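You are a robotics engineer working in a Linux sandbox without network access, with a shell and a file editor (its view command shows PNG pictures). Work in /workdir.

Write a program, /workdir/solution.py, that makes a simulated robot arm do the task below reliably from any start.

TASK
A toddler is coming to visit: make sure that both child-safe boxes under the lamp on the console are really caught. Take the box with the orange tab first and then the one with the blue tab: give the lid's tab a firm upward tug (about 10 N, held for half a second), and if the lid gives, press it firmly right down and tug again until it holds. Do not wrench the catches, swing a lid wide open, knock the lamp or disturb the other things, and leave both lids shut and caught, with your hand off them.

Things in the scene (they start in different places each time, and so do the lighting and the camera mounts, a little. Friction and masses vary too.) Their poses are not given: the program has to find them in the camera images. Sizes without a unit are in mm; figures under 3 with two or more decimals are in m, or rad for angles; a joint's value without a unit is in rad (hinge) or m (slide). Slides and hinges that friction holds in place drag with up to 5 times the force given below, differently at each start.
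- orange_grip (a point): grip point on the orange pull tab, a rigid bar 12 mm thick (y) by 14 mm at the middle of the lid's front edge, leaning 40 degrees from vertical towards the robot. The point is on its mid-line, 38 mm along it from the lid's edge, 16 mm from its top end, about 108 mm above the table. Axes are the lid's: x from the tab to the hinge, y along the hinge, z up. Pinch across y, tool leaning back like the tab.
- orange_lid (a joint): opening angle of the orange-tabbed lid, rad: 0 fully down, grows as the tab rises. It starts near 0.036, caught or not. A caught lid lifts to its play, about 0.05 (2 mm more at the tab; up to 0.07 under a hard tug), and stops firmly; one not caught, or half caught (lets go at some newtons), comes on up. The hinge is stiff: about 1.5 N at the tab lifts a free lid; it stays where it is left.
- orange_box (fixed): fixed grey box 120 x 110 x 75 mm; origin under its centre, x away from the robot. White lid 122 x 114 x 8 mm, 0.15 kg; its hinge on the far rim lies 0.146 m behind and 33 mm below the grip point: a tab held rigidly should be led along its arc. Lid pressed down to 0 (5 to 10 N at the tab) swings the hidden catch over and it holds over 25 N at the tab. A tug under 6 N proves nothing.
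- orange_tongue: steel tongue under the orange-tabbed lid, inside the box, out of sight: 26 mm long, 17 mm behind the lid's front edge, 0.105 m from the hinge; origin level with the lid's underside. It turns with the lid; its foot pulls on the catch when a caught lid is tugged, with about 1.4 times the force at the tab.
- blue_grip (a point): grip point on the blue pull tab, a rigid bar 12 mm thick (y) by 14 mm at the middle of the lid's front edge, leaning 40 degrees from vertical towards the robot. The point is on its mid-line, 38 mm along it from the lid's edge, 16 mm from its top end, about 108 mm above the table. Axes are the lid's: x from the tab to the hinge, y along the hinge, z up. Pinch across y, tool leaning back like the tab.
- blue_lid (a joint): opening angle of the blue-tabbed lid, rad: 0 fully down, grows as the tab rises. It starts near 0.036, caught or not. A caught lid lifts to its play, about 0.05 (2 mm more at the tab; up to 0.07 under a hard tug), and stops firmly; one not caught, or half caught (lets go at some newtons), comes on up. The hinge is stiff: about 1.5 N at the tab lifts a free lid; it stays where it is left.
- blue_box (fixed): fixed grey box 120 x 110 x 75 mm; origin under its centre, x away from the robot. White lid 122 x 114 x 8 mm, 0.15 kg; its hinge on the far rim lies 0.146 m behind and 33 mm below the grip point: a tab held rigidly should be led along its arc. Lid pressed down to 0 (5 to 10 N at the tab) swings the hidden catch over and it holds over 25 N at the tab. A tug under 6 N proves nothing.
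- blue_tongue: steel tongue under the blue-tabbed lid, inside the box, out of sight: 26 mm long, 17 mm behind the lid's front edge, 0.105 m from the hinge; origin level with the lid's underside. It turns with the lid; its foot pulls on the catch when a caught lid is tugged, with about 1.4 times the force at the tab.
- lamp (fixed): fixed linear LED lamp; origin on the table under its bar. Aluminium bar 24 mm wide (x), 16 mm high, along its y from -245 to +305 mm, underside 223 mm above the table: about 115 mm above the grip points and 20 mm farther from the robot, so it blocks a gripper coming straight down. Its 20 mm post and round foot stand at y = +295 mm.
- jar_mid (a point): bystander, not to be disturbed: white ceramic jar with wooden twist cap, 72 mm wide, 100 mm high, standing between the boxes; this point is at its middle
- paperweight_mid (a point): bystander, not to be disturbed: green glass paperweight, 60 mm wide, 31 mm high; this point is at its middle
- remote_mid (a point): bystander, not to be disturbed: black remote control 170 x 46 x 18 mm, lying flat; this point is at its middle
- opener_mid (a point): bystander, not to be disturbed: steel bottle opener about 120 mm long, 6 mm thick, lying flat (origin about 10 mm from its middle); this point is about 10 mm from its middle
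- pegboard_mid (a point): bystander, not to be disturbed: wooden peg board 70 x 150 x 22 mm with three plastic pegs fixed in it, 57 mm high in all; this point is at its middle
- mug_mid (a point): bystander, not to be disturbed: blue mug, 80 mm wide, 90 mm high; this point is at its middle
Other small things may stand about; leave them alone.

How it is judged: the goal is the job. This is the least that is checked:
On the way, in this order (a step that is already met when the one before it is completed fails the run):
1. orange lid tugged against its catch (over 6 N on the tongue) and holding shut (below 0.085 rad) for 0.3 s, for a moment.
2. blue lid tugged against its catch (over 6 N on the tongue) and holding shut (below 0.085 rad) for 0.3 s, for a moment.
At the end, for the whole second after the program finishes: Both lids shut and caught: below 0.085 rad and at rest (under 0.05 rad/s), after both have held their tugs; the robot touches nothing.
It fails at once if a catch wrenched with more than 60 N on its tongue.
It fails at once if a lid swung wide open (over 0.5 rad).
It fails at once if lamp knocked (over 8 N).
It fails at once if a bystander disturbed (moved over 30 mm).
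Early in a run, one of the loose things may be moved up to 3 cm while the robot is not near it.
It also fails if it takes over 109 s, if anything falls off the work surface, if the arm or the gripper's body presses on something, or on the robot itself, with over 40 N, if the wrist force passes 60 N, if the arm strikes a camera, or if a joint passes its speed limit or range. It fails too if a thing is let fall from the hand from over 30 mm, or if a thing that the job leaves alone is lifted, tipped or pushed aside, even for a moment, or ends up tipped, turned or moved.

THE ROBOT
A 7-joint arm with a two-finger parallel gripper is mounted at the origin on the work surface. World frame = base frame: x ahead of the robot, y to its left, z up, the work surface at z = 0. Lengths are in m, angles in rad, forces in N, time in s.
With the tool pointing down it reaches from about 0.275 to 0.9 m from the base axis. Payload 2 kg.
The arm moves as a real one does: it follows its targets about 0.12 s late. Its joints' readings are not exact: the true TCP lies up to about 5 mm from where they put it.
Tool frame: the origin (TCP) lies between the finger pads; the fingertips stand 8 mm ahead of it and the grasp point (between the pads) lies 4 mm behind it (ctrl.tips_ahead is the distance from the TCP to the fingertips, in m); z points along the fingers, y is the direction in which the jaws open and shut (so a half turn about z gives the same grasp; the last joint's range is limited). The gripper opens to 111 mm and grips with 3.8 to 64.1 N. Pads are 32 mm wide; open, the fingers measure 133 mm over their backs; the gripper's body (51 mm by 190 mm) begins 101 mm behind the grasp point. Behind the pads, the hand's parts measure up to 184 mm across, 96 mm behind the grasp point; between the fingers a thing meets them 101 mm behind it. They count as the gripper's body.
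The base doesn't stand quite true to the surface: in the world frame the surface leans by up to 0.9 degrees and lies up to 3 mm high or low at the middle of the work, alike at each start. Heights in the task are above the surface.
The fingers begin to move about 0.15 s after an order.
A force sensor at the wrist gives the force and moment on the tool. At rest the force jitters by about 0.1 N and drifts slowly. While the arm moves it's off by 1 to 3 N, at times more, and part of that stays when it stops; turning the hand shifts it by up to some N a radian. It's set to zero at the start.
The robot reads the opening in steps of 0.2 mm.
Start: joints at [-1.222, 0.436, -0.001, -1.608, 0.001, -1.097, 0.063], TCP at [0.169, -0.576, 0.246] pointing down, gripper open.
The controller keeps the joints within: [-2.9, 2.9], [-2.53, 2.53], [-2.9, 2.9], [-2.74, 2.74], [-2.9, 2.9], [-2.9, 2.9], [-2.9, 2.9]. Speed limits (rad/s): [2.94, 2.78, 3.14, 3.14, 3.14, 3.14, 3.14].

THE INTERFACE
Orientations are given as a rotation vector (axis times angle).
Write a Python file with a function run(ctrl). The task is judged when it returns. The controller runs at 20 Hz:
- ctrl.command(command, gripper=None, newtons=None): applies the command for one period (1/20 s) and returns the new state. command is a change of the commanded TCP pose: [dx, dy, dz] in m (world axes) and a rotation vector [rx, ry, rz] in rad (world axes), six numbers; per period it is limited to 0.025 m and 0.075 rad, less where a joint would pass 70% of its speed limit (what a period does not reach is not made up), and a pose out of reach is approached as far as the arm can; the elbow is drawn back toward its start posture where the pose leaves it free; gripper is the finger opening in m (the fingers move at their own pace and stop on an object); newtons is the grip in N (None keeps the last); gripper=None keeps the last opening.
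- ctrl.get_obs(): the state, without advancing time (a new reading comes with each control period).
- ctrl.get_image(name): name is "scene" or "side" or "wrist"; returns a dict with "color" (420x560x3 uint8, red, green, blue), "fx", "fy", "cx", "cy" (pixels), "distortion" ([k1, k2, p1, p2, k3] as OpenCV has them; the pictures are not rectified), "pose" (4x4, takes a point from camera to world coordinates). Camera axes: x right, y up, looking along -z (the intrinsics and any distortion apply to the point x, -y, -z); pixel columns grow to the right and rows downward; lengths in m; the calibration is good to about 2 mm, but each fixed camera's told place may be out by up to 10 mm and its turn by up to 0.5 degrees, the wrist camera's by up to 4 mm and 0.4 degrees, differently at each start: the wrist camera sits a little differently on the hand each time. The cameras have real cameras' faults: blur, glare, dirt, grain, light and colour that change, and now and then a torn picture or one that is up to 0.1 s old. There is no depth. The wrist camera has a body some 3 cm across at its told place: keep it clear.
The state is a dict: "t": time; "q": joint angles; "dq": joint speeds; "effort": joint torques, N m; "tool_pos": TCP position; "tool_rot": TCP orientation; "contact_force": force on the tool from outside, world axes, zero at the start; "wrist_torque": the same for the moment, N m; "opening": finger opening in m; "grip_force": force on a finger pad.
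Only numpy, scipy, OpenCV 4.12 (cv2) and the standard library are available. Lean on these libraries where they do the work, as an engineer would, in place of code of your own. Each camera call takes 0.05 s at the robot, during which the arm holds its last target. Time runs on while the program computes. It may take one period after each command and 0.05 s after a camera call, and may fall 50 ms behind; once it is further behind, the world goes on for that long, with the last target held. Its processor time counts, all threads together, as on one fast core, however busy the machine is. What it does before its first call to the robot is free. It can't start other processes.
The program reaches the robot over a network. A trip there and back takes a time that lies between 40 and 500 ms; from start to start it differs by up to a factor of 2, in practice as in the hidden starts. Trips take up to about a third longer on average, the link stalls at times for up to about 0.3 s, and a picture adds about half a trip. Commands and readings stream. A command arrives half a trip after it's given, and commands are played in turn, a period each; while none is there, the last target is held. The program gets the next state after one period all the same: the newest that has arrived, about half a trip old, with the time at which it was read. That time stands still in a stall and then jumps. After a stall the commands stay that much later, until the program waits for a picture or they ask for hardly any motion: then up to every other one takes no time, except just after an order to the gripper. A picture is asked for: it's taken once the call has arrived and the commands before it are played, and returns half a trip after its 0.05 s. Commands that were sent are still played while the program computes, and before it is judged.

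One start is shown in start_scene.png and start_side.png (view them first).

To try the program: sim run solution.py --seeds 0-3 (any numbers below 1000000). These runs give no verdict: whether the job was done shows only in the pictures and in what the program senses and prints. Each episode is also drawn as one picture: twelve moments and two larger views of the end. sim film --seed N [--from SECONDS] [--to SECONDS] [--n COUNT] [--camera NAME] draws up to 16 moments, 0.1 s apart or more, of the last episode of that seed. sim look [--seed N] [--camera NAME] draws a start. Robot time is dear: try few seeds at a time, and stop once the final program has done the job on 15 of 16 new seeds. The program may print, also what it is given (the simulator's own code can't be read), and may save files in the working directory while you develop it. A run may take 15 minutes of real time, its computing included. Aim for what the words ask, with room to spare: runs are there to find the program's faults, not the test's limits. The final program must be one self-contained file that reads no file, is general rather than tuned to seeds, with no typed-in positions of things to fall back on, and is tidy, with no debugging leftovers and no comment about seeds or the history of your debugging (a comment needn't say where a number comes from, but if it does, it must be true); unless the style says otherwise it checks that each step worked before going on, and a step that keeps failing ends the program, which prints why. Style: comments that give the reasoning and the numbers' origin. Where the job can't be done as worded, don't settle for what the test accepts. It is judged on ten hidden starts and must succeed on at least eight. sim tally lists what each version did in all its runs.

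View /workdir/start_scene.png

View /workdir/start_side.png

```bash
cd /workdir; ls -la; sim --help; sim run --help; sim look --help; sim film --help; nproc; python3 -V
```

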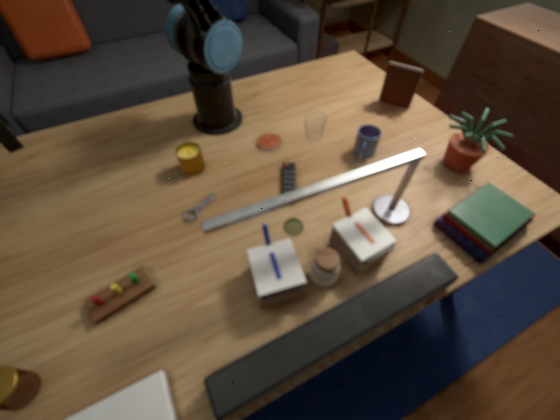

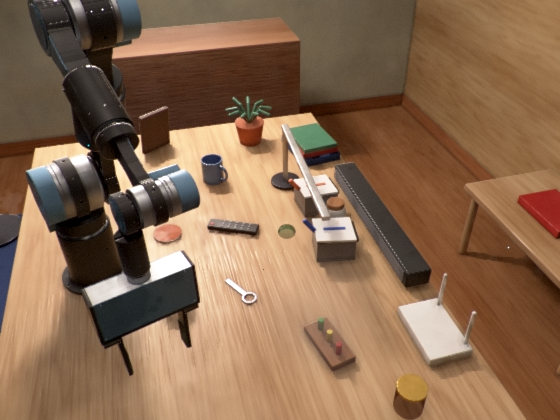

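```text
total 608
drwxr-xr-x  3 agent agent   4096 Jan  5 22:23 .
drwxr-xr-x 23 root  root    4096 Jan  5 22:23 ..
drwxr-xr-x  2 agent agent   4096 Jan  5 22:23 pics
-rw-r--r--  1 agent agent 264651 Jan  1  1970 start_scene.png
-rw-r--r--  1 agent agent 340008 Jan  1  1970 start_side.png
usage: sim [-h] {run,look,film,tally} ...

positional arguments:
  {run,look,film,tally}

options:
  -h, --help            show this help message and exit
usage: sim run [-h] [--seeds SEEDS] [--film] program

positional arguments:
  program

options:
  -h, --help     show this help message and exit
  --seeds SEEDS
  --film
usage: sim look [-h] [--seed SEED] [--camera CAMERA]

options:
  -h, --help       show this help message and exit
  --seed SEED
  --camera CAMERA
usage: sim film [-h] [--seed SEED] [--from START] [--to STOP] [--n N]
                [--camera CAMERA]

options:
  -h, --help       show this help message and exit
  --seed SEED
  --from START
  --to STOP
  --n N
  --camera CAMERA
4
Python 3.13.15
```

```bash
cd /workdir; for s in 1 2 3; do sim look --seed $s; done; sim look --seed 1 --camera wrist; ls pics; python3 -c "import cv2,scipy,numpy;print(cv2.__version__,scipy.__version__,numpy.__version__)"; python3 -c "import matplotlib"
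```

```text
picture: /workdir/pics/look_1.png
picture: /workdir/pics/look_2.png
picture: /workdir/pics/look_3.png
picture: /workdir/pics/look_4.png
look_1.png
look_2.png
look_3.png
look_4.png
4.12.0 1.16.1 2.3.5
Traceback (most recent call last):
  File "<string>", line 1, in <module>
    import matplotlib
ModuleNotFoundError: No module named 'matplotlib'
```

View /workdir/pics/look_1.png

View /workdir/pics/look_2.png

View /workdir/pics/look_3.png

View /workdir/pics/look_4.png

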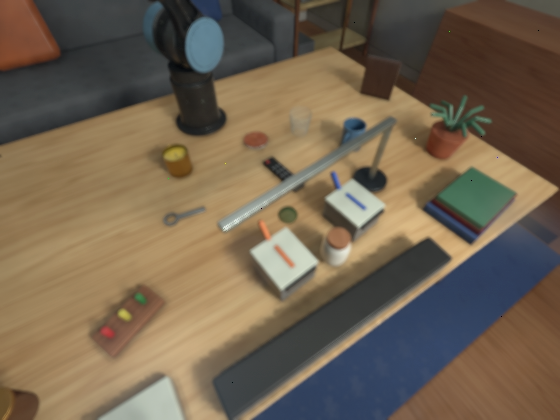

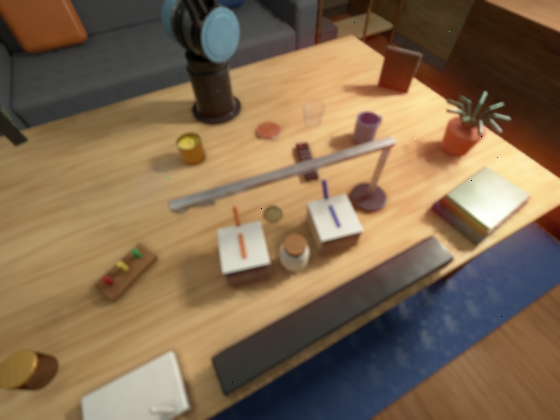

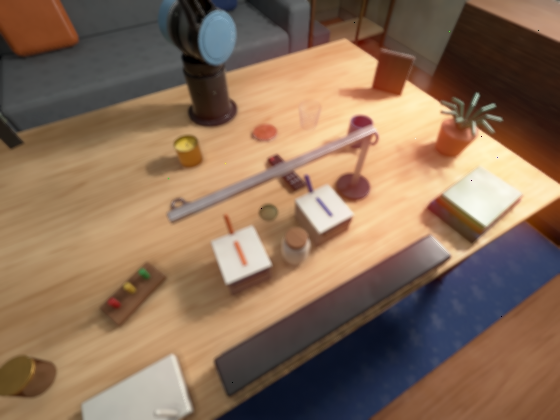

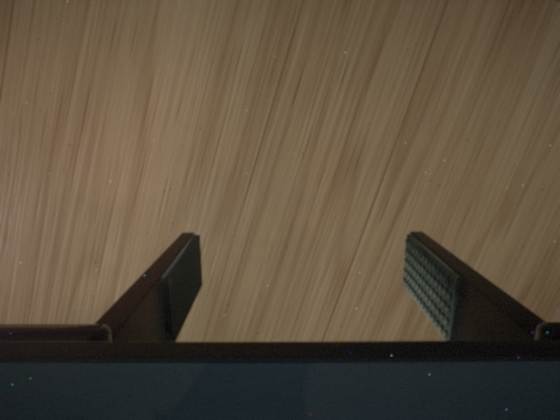

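```bash
cd /workdir; mkdir -p data; cat > probe0.py <<'E'
import numpy as np, pickle, time, os
def run(ctrl):
    np.set_printoptions(precision=4, suppress=True)
    o=ctrl.get_obs()
    d={'obs':o}
    for n in ('scene','side','wrist'):
        d[n]=ctrl.get_image(n)
        print(n,{k:v for k,v in d[n].items() if k!='color'}, ctrl.get_obs()['t'])
    print(o, ctrl.tips_ahead, [a for a in dir(ctrl) if not a.startswith('_')])
    k=len([f for f in os.listdir('data') if f.startswith('p0_')])
    pickle.dump(d,open('data/p0_%d.pkl'%int(abs(d['scene']['pose'][0][3])*1e6),'wb'))
E
sim run probe0.py --seeds 0-5; ls data
```

```text
seed 0: ran (2.33 s)
  peaks (forces smoothed over 0.04 s; joint_speed as a share of its limit): {'wrist_N': 0.03, 'joint_speed': 0.0}
  printed:
    scene {'fx': 288.98333333333335, 'fy': 288.98333333333335, 'cx': 279.5, 'cy': 209.5, 'distortion': array([-0.0033,  0.0014,  0.    ,  0.    ,  0.    ]), 'pose': array([[ 0.4876, -0.7173,  0.4976,  0.9917],
           [ 0.8729,  0.3917, -0.2907, -0.2485],
           [ 0.0136,  0.5761,  0.8172,  0.737 ],
           [ 0.    ,  0.    ,  0.    ,  1.    ]])} 0.2417
    side {'fx': 529.4333333333334, 'fy': 529.4333333333334, 'cx': 294.20000000000005, 'cy': 221.98333333333332, 'distortion': array([-0.0024,  0.    ,  0.    ,  0.    ,  0.    ]), 'pose': array([[ 0.9643,  0.1556, -0.2141,  0.2509],
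           [-0.2646,  0.575 , -0.7742, -1.3121],
           [ 0.0026,  0.8032,  0.5957,  1.0751],
           [ 0.    ,  0.    ,  0.    ,  1.    ]])} 0.5833
    wrist {'fx': 378.34999999999997, 'fy': 378.175, 'cx': 280.375, 'cy': 209.85, 'distortion': array([-0.028 ,  0.0185,  0.    ,  0.    ,  0.    ]), 'pose': array([[-0.9596,  0.2738,  0.0654,  0.2017],
           [-0.2815, -0.9336, -0.2218, -0.6405],
           [ 0.0003, -0.2312,  0.9729,  0.436 ],
           [ 0.    ,  0.    ,  0.    ,  1.    ]])} 0.9417
    {'t': 0.0, 'q': array([-1.2216,  0.4363, -0.0011, -1.6082,  0.0007, -1.0971,  0.063 ]), 'dq': array([-0.0027, -0.0011, -0.0021, -0.0001,  0.0011,  0.0041,  0.0007]), 'effort': array([ -0.2733, -44.4336,  -2.0868,  15.3135,  -0.7123,   0.0213,
             0.0092]), 'tool_pos': array([ 0.1687, -0.5758,  0.2465]), 'tool_rot': array([-2.5141,  1.8835, -0.0001]), 'contact_force': array([0., 0., 0.]), 'wrist_torque': array([-0.0017, -0.0011, -0.0026]), 'grip_force': 0.0, 'opening': 0.111241} 0.008 ['MotionError', 'command', 'get_image', 'get_obs', 'tips_ahead']
seed 1: ran (2.18 s)
  peaks (forces smoothed over 0.04 s; joint_speed as a share of its limit): {'wrist_N': 0.03, 'joint_speed': 0.0}
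  printed:
    scene {'fx': 288.98333333333335, 'fy': 288.98333333333335, 'cx': 279.5, 'cy': 209.5, 'distortion': array([-0.0033,  0.0014,  0.    ,  0.    ,  0.    ]), 'pose': array([[ 0.5295, -0.6781,  0.5097,  0.9963],
           [ 0.8481,  0.4106, -0.3348, -0.2684],
           [ 0.0177,  0.6095,  0.7926,  0.6946],
           [ 0.    ,  0.    ,  0.    ,  1.    ]])} 0.2167
    side {'fx': 529.4333333333334, 'fy': 529.4333333333334, 'cx': 294.20000000000005, 'cy': 221.98333333333332, 'distortion': array([-0.0024,  0.    ,  0.    ,  0.    ,  0.    ]), 'pose': array([[ 0.9574,  0.1929, -0.2148,  0.2506],
           [-0.2877,  0.5737, -0.7669, -1.2984],
           [-0.0247,  0.796 ,  0.6048,  1.0901],
           [ 0.    ,  0.    ,  0.    ,  1.    ]])} 0.5083
    wrist {'fx': 378.34999999999997, 'fy': 378.175, 'cx': 280.375, 'cy': 209.85, 'distortion': array([-0.028 ,  0.0185,  0.    ,  0.    ,  0.    ]), 'pose': array([[-0.9596,  0.2738,  0.0654,  0.2017],
           [-0.2815, -0.9336, -0.2218, -0.6405],
           [ 0.0003, -0.2312,  0.9729,  0.436 ],
           [ 0.    ,  0.    ,  0.    ,  1.    ]])} 0.8
    {'t': 0.0, 'q': array([-1.2216,  0.4363, -0.0011, -1.6082,  0.0007, -1.0971,  0.063 ]), 'dq': array([-0.0023, -0.0001,  0.0032,  0.0023,  0.0015,  0.002 ,  0.0014]), 'effort': array([ -0.272 , -44.4236,  -2.082 ,  15.3254,  -0.7034,   0.0251,
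             0.0091]), 'tool_pos': array([ 0.1687, -0.5758,  0.2464]), 'tool_rot': array([-2.5141,  1.8835, -0.0001]), 'contact_force': array([0., 0., 0.]), 'wrist_torque': array([ 0.0026, -0.0059,  0.0017]), 'grip_force': 0.0, 'opening': 0.111241} 0.008 ['MotionError', 'command', 'get_image', 'get_obs', 'tips_ahead']
seed 2: ran (2.33 s)
  peaks (forces smoothed over 0.04 s; joint_speed as a share of its limit): {'wrist_N': 0.03, 'joint_speed': 0.0}
  printed:
    scene {'fx': 288.98333333333335, 'fy': 288.98333333333335, 'cx': 279.5, 'cy': 209.5, 'distortion': array([-0.0033,  0.0014,  0.    ,  0.    ,  0.    ]), 'pose': array([[ 0.4671, -0.7225,  0.5098,  1.0098],
           [ 0.8842,  0.3816, -0.2693, -0.239 ],
           [ 0.0001,  0.5766,  0.8171,  0.719 ],
           [ 0.    ,  0.    ,  0.    ,  1.    ]])} 0.2417
    side {'fx': 529.4333333333334, 'fy': 529.4333333333334, 'cx': 294.20000000000005, 'cy': 221.98333333333332, 'distortion': array([-0.0024,  0.    ,  0.    ,  0.    ,  0.    ]), 'pose': array([[ 0.9606,  0.1613, -0.2262,  0.2479],
           [-0.2776,  0.5912, -0.7572, -1.2922],
           [ 0.0116,  0.7902,  0.6128,  1.1126],
           [ 0.    ,  0.    ,  0.    ,  1.    ]])} 0.6
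    wrist {'fx': 378.34999999999997, 'fy': 378.175, 'cx': 280.375, 'cy': 209.85, 'distortion': array([-0.028 ,  0.0185,  0.    ,  0.    ,  0.    ]), 'pose': array([[-0.9596,  0.2738,  0.0654,  0.2017],
           [-0.2815, -0.9336, -0.2218, -0.6405],
           [ 0.0003, -0.2312,  0.9729,  0.436 ],
           [ 0.    ,  0.    ,  0.    ,  1.    ]])} 0.9417
    {'t': 0.0, 'q': array([-1.2216,  0.4363, -0.0011, -1.6082,  0.0007, -1.0971,  0.063 ]), 'dq': array([ 0.0017,  0.001 ,  0.0019, -0.0021,  0.0011,  0.0006,  0.0006]), 'effort': array([ -0.2735, -44.4328,  -2.0969,  15.3134,  -0.7095,   0.022 ,
            -0.0016]), 'tool_pos': array([ 0.1687, -0.5758,  0.2465]), 'tool_rot': array([-2.5141,  1.8835, -0.0001]), 'contact_force': array([0., 0., 0.]), 'wrist_torque': array([ 0.0006,  0.0034, -0.0018]), 'grip_force': 0.0, 'opening': 0.111241} 0.008 ['MotionError', 'command', 'get_image', 'get_obs', 'tips_ahead']
seed 3: ran (2.21 s)
  peaks (forces smoothed over 0.04 s; joint_speed as a share of its limit): {'wrist_N': 0.03, 'joint_speed': 0.0}
  printed:
    scene {'fx': 288.98333333333335, 'fy': 288.98333333333335, 'cx': 279.5, 'cy': 209.5, 'distortion': array([-0.0033,  0.0014,  0.    ,  0.    ,  0.    ]), 'pose': array([[ 0.4839, -0.7144,  0.5054,  1.0103],
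           [ 0.8751,  0.3921, -0.2836, -0.2535],
           [ 0.0045,  0.5795,  0.8149,  0.7204],
           [ 0.    ,  0.    ,  0.    ,  1.    ]])} 0.225
    side {'fx': 529.4333333333334, 'fy': 529.4333333333334, 'cx': 294.20000000000005, 'cy': 221.98333333333332, 'distortion': array([-0.0024,  0.    ,  0.    ,  0.    ,  0.    ]), 'pose': array([[ 0.9608,  0.1594, -0.2269,  0.2304],
           [-0.2772,  0.5822, -0.7643, -1.2845],
           [ 0.0103,  0.7972,  0.6036,  1.0779],
           [ 0.    ,  0.    ,  0.    ,  1.    ]])} 0.525
    wrist {'fx': 378.34999999999997, 'fy': 378.175, 'cx': 280.375, 'cy': 209.85, 'distortion': array([-0.028 ,  0.0185,  0.    ,  0.    ,  0.    ]), 'pose': array([[-0.9596,  0.2738,  0.0654,  0.2017],
           [-0.2815, -0.9336, -0.2218, -0.6405],
           [ 0.0003, -0.2312,  0.9729,  0.436 ],
           [ 0.    ,  0.    ,  0.    ,  1.    ]])} 0.825
    {'t': 0.0, 'q': array([-1.2216,  0.4363, -0.0011, -1.6082,  0.0007, -1.0971,  0.063 ]), 'dq': array([ 0.0003,  0.0016, -0.0003, -0.0014, -0.0002, -0.0018,  0.0002]), 'effort': array([ -0.2634, -44.4285,  -2.0917,  15.3043,  -0.7098,   0.0278,
             0.0112]), 'tool_pos': array([ 0.1687, -0.5758,  0.2465]), 'tool_rot': array([-2.5141,  1.8835, -0.0001]), 'contact_force': array([0., 0., 0.]), 'wrist_torque': array([-0.0017, -0.0024, -0.0036]), 'grip_force': 0.0, 'opening': 0.111241} 0.008 ['MotionError', 'command', 'get_image', 'get_obs', 'tips_ahead']
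seed 4: ran (2.32 s)
  peaks (forces smoothed over 0.04 s; joint_speed as a share of its limit): {'wrist_N': 0.03, 'joint_speed': 0.0}
  printed:
    scene {'fx': 288.98333333333335, 'fy': 288.98333333333335, 'cx': 279.5, 'cy': 209.5, 'distortion': array([-0.0033,  0.0014,  0.    ,  0.    ,  0.    ]), 'pose': array([[ 0.4748, -0.6992,  0.5346,  1.0075],
           [ 0.8801,  0.3762, -0.2896, -0.2297],
           [ 0.0014,  0.608 ,  0.794 ,  0.7237],
           [ 0.    ,  0.    ,  0.    ,  1.    ]])} 0.25
    side {'fx': 529.4333333333334, 'fy': 529.4333333333334, 'cx': 294.20000000000005, 'cy': 221.98333333333332, 'distortion': array([-0.0024,  0.    ,  0.    ,  0.    ,  0.    ]), 'pose': array([[ 0.9716,  0.145 , -0.187 ,  0.266 ],
           [-0.2367,  0.586 , -0.775 , -1.327 ],
           [-0.0028,  0.7972,  0.6037,  1.1045],
           [ 0.    ,  0.    ,  0.    ,  1.    ]])} 0.575
    wrist {'fx': 378.34999999999997, 'fy': 378.175, 'cx': 280.375, 'cy': 209.85, 'distortion': array([-0.028 ,  0.0185,  0.    ,  0.    ,  0.    ]), 'pose': array([[-0.9596,  0.2738,  0.0654,  0.2017],
           [-0.2815, -0.9336, -0.2218, -0.6405],
           [ 0.0003, -0.2312,  0.9729,  0.436 ],
           [ 0.    ,  0.    ,  0.    ,  1.    ]])} 0.9167
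    {'t': 0.0, 'q': array([-1.2216,  0.4363, -0.0011, -1.6082,  0.0007, -1.0971,  0.063 ]), 'dq': array([-0.0008, -0.0012, -0.001 ,  0.0006,  0.0008, -0.0006,  0.0002]), 'effort': array([ -0.2699, -44.4408,  -2.0953,  15.3153,  -0.7143,   0.0351,
            -0.004 ]), 'tool_pos': array([ 0.1687, -0.5758,  0.2465]), 'tool_rot': array([-2.5141,  1.8835, -0.0001]), 'contact_force': array([0., 0., 0.]), 'wrist_torque': array([ 0.0067, -0.0048,  0.0072]), 'grip_force': 0.0, 'opening': 0.111241} 0.008 ['MotionError', 'command', 'get_image', 'get_obs', 'tips_ahead']
seed 5: ran (1.96 s)
  peaks (forces smoothed over 0.04 s; joint_speed as a share of its limit): {'wrist_N': 0.03, 'joint_speed': 0.0}
  printed:
    scene {'fx': 288.98333333333335, 'fy': 288.98333333333335, 'cx': 279.5, 'cy': 209.5, 'distortion': array([-0.0033,  0.0014,  0.    ,  0.    ,  0.    ]), 'pose': array([[ 0.499 , -0.7101,  0.4968,  1.    ],
           [ 0.8664,  0.3967, -0.3032, -0.2581],
           [ 0.0182,  0.5817,  0.8132,  0.7212],
           [ 0.    ,  0.    ,  0.    ,  1.    ]])} 0.1583
    side {'fx': 529.4333333333334, 'fy': 529.4333333333334, 'cx': 294.20000000000005, 'cy': 221.98333333333332, 'distortion': array([-0.0024,  0.    ,  0.    ,  0.    ,  0.    ]), 'pose': array([[ 0.9569,  0.1888, -0.2208,  0.2314],
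           [-0.2897,  0.5627, -0.7742, -1.3022],
           [-0.0219,  0.8048,  0.5931,  1.0977],
           [ 0.    ,  0.    ,  0.    ,  1.    ]])} 0.3833
    wrist {'fx': 378.34999999999997, 'fy': 378.175, 'cx': 280.375, 'cy': 209.85, 'distortion': array([-0.028 ,  0.0185,  0.    ,  0.    ,  0.    ]), 'pose': array([[-0.9596,  0.2738,  0.0654,  0.2017],
           [-0.2815, -0.9336, -0.2218, -0.6405],
           [ 0.0003, -0.2312,  0.9729,  0.436 ],
           [ 0.    ,  0.    ,  0.    ,  1.    ]])} 0.6
    {'t': 0.0, 'q': array([-1.2216,  0.4363, -0.0011, -1.6082,  0.0007, -1.0971,  0.063 ]), 'dq': array([-0.0013, -0.0024,  0.0011, -0.0001,  0.001 , -0.0036, -0.0014]), 'effort': array([ -0.2658, -44.4433,  -2.0862,  15.2997,  -0.7161,   0.0195,
             0.0133]), 'tool_pos': array([ 0.1687, -0.5758,  0.2465]), 'tool_rot': array([-2.5141,  1.8835, -0.    ]), 'contact_force': array([0., 0., 0.]), 'wrist_torque': array([-0.0006,  0.0015,  0.0024]), 'grip_force': 0.0, 'opening': 0.111241} 0.008 ['MotionError', 'command', 'get_image', 'get_obs', 'tips_ahead']
6 run
p0_1000011.pkl
p0_1007463.pkl
p0_1009801.pkl
p0_1010324.pkl
p0_991747.pkl
p0_996333.pkl
```

```bash
cd /workdir; cat > look0.py <<'E'
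import numpy as np, pickle, glob, cv2
from scipy.spatial.transform import Rotation as R
np.set_printoptions(precision=4, suppress=True)
def project(im,P):
    T=im['pose']; c=(P-T[:3,3])@T[:3,:3]
    x=c[...,0]/-c[...,2]; y=c[...,1]/c[...,2]
    r=x*x+y*y;k=im['distortion']; f=1+k[0]*r+k[1]*r*r
    return np.stack([im['fx']*x*f+im['cx'],im['fy']*y*f+im['cy']],-1)
rows=[]
for f in sorted(glob.glob('data/p0_*')):
    d=pickle.load(open(f,'rb'))
    o=d['obs'];T=np.eye(4);T[:3,:3]=R.from_rotvec(o['tool_rot']).as_matrix();T[:3,3]=o['tool_pos']
    X=np.linalg.inv(T)@d['wrist']['pose']
    xs=np.arange(0.85,0.3,-0.002);ys=np.arange(0.35,-0.35,-0.002)
    P=np.stack(list(np.meshgrid(xs,ys,indexing='ij'))+[np.full((len(xs),len(ys)),0.085)],-1)
    r=[]
    for n in ('scene','side'):
        uv=project(d[n],P).astype('f4')
        r.append(cv2.remap(d[n]['color'],uv[...,0],uv[...,1],cv2.INTER_CUBIC))
    rows.append(np.hstack(r))
print(T,X)
cv2.imwrite('v.png',np.vstack([np.hstack(rows[i:i+2]) for i in (0,2,4)])[...,::-1])
E
python3 look0.py
```

View /workdir/v.png

```text
[[ 0.281  -0.9597  0.0001  0.1687]
 [-0.9597 -0.281   0.0001 -0.5758]
 [-0.0001 -0.0002 -1.      0.2464]
 [ 0.      0.      0.      1.    ]] [[ 0.0005  0.9729  0.2312  0.0714]
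 [ 1.     -0.0004 -0.0006 -0.0136]
 [-0.0005  0.2312 -0.9729 -0.1896]
 [ 0.      0.      0.      1.    ]]
```

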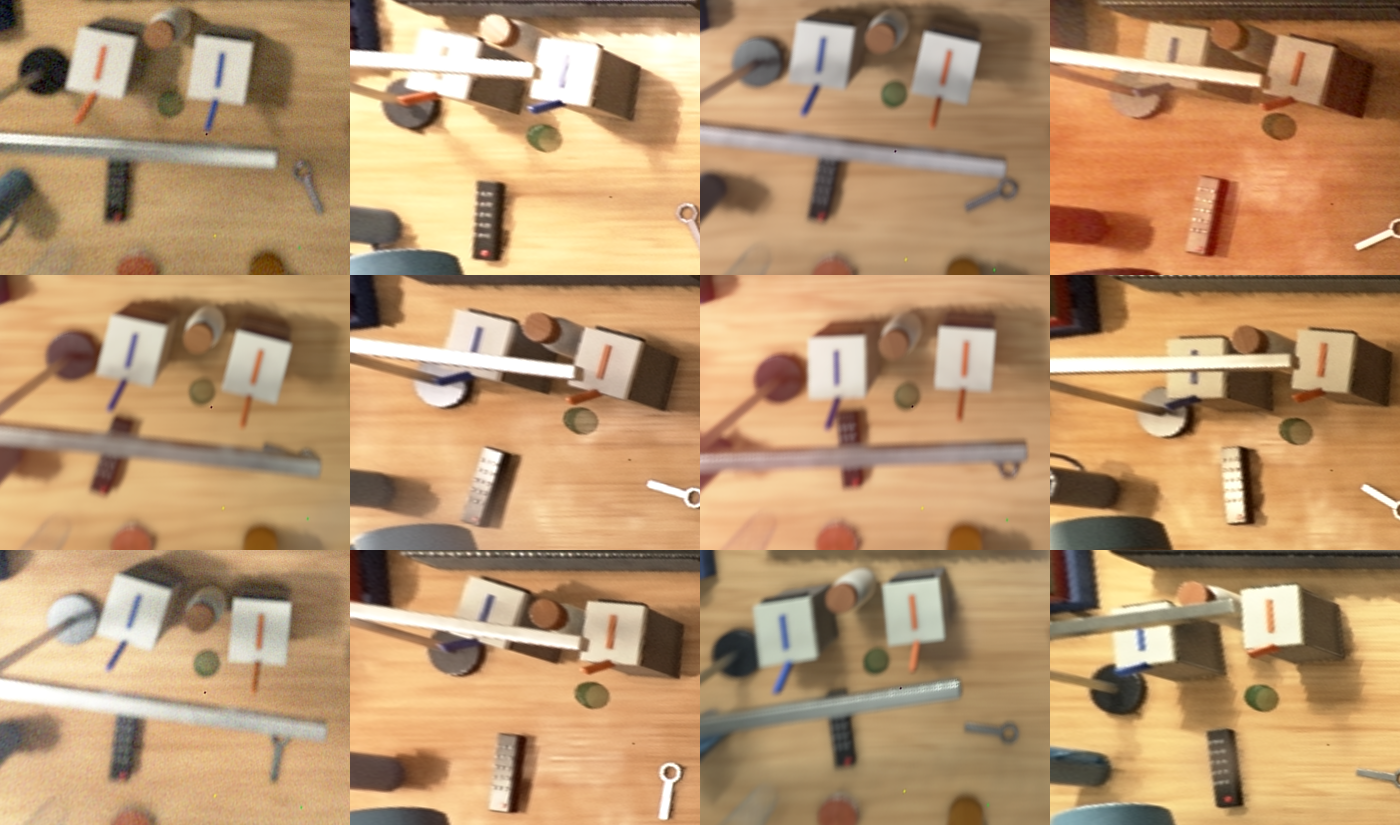

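```bash
cd /workdir; cat > vis.py <<'E'
import numpy as np, cv2
from scipy.spatial.transform import Rotation as Rot
from scipy import ndimage
LID_L, LID_W, LID_TOP = 0.122, 0.114, 0.085
def project(view,pts):
    pose=view['pose']; cam=(np.asarray(pts)-pose[:3,3])@pose[:3,:3]
    x,y=cam[...,0]/-cam[...,2],cam[...,1]/cam[...,2]
    k1,k2,p1,p2,k3=view['distortion']; r2=x*x+y*y
    g=1+r2*(k1+r2*(k2+r2*k3))
    return np.stack([view['fx']*x*g+view['cx'],view['fy']*y*g+view['cy']],-1)
def find_lids(view, verbose=False):
    cell=0.003
    xs,ys=np.arange(0.2,1.05,cell),np.arange(-0.6,0.6,cell)
    gx,gy=np.meshgrid(xs,ys,indexing='ij')
    uv=project(view,np.dstack([gx,gy,np.full_like(gx,LID_TOP)])).astype(np.float32)
    top=cv2.remap(view['color'],uv,None,cv2.INTER_LINEAR,borderMode=cv2.BORDER_REPLICATE).astype(np.float32)
    white=top.min(2)
    n=30
    dx,dy=np.mgrid[-n:n+1,-n:n+1]*cell
    yaws=np.arange(-0.7,0.71,0.05); scores=[];masks=[]
    for yaw in yaws:
        u=dx*np.cos(yaw)+dy*np.sin(yaw); v=-dx*np.sin(yaw)+dy*np.cos(yaw)
        out=np.maximum(abs(u)-LID_L/2,abs(v)-LID_W/2)
        stripe=(abs(u+0.005)<0.033)&(abs(v)<0.006)
        lid=(out<0)&~stripe; rim=(out>=0)&(out<0.012)
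        w=lid/lid.sum()*.5+rim/rim.sum()*.3+stripe/stripe.sum()*.2
        f=lambda im,k: cv2.filter2D(im,-1,k.astype(np.float32))
        var=f(white**2,w)-f(white,w)**2
        scores.append(f(white,w*np.where(lid,1,-1))/np.sqrt(np.maximum(var,0)+25)); masks.append((lid,stripe))
    scores=np.array(scores); best=scores.max(0)
    best[:n]=best[-n:]=0;best[:,:n]=best[:,-n:]=0
    peaks=np.argwhere((best==ndimage.maximum_filter(best,n))&(best>0.35))
    found={}
    for i,j in sorted(peaks,key=lambda p:-best[tuple(p)]):
        k=scores[:,i,j].argmax(); lid,stripe=masks[k]; patch=top[i-n:i+n+1,j-n:j+n+1]
        tint=np.log((patch[stripe].mean(0)+1)/(patch[lid].mean(0)+1)); warm=tint[0]-tint[2]
        if verbose: print('  %.2f %.3f %.3f %.2f warm %.2f'%(best[i,j],xs[i],ys[j],yaws[k],warm))
        if abs(warm)>0.15: found.setdefault('orange' if warm>0 else 'blue',np.array([xs[i],ys[j],yaws[k]]))
    return found
E
python3 -c "
from vis import *
import glob,pickle,time
for f in sorted(glob.glob('data/p0_*')):
    t=time.process_time();print(f,find_lids(pickle.load(open(f,'rb'))['scene'],True),time.process_time()-t)
"
```

```text
  0.86 0.725 0.150 -0.20 warm 0.48
  0.86 0.713 -0.090 -0.15 warm -0.42
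  0.43 0.902 0.255 0.10 warm -0.22
  0.41 0.884 -0.450 0.00 warm 0.00
  0.39 0.896 0.465 0.00 warm -0.17
data/p0_1000011.pkl {'orange': array([ 0.725,  0.15 , -0.2  ]), 'blue': array([ 0.713, -0.09 , -0.15 ])} 0.47847024000000005
  0.85 0.716 -0.141 -0.20 warm 0.48
  0.83 0.743 0.108 -0.15 warm -0.33
  0.42 0.548 0.420 -0.15 warm 0.14
  0.40 0.845 0.474 0.10 warm 0.00
  0.40 0.656 0.129 -0.30 warm -0.44
  0.39 0.875 -0.444 -0.05 warm -0.00
  0.39 0.701 -0.204 -0.25 warm 0.23
  0.39 0.734 0.042 -0.15 warm 0.18
  0.38 0.629 -0.120 -0.20 warm 0.50
  0.37 0.752 0.174 -0.15 warm 0.32
  0.37 0.875 -0.498 -0.05 warm -0.01
  0.36 0.734 -0.078 -0.25 warm 0.26
data/p0_1007463.pkl {'orange': array([ 0.716, -0.141, -0.2  ]), 'blue': array([ 0.743,  0.108, -0.15 ])} 0.4331324000000001
  0.87 0.668 -0.162 -0.25 warm 0.50
  0.82 0.701 0.087 -0.25 warm -0.24
  0.44 0.851 0.474 0.10 warm 0.01
  0.41 0.653 -0.225 -0.25 warm 0.30
  0.38 0.422 -0.231 -0.05 warm 0.12
  0.38 0.881 -0.495 -0.05 warm -0.00
  0.37 0.686 -0.099 -0.30 warm 0.35
  0.36 0.626 0.297 -0.70 warm 0.08
  0.35 0.716 0.153 -0.25 warm 0.44
  0.35 0.581 -0.141 -0.20 warm 0.52
data/p0_1009801.pkl {'orange': array([ 0.668, -0.162, -0.25 ]), 'blue': array([ 0.701,  0.087, -0.25 ])} 0.4324089899999999
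  0.88 0.683 -0.180 -0.05 warm 0.50
  0.82 0.665 0.078 0.00 warm -0.16
  0.40 0.851 0.465 0.10 warm -0.01
  0.39 0.680 -0.243 -0.05 warm 0.28
  0.38 0.668 0.012 0.00 warm 0.22
  0.38 0.596 -0.171 -0.10 warm 0.52
  0.37 0.446 -0.189 0.00 warm 0.11
  0.36 0.881 -0.444 0.05 warm -0.01
  0.35 0.884 -0.507 -0.10 warm -0.01
data/p0_1010324.pkl {'orange': array([ 0.683, -0.18 , -0.05 ]), 'blue': array([6.65000000e-01, 7.80000000e-02, 6.66133815e-16])} 0.42138156999999987
  0.83 0.689 -0.168 -0.10 warm 0.47
  0.78 0.728 0.084 -0.30 warm -0.28
  0.49 0.647 0.114 -0.45 warm -0.31
  0.39 0.746 0.147 -0.30 warm 0.17
  0.39 0.683 -0.234 -0.05 warm 0.23
  0.37 0.872 -0.450 -0.05 warm -0.00
  0.36 0.455 -0.210 -0.15 warm -0.13
data/p0_991747.pkl {'orange': array([ 0.689, -0.168, -0.1  ]), 'blue': array([ 0.728,  0.084, -0.3  ])} 0.41998717900000004
  0.90 0.728 -0.075 0.10 warm 0.50
  0.88 0.689 0.183 0.15 warm -0.45
  0.44 0.887 -0.456 -0.05 warm -0.01
  0.42 0.737 -0.141 0.15 warm 0.11
  0.40 0.956 -0.474 -0.30 warm -0.01
  0.39 0.905 0.258 -0.05 warm -0.20
  0.36 0.578 0.372 -0.70 warm -0.08
  0.35 0.764 -0.006 0.15 warm 0.21
data/p0_996333.pkl {'orange': array([ 0.728, -0.075,  0.1  ]), 'blue': array([0.689, 0.183, 0.15 ])} 0.40561329999999973
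```

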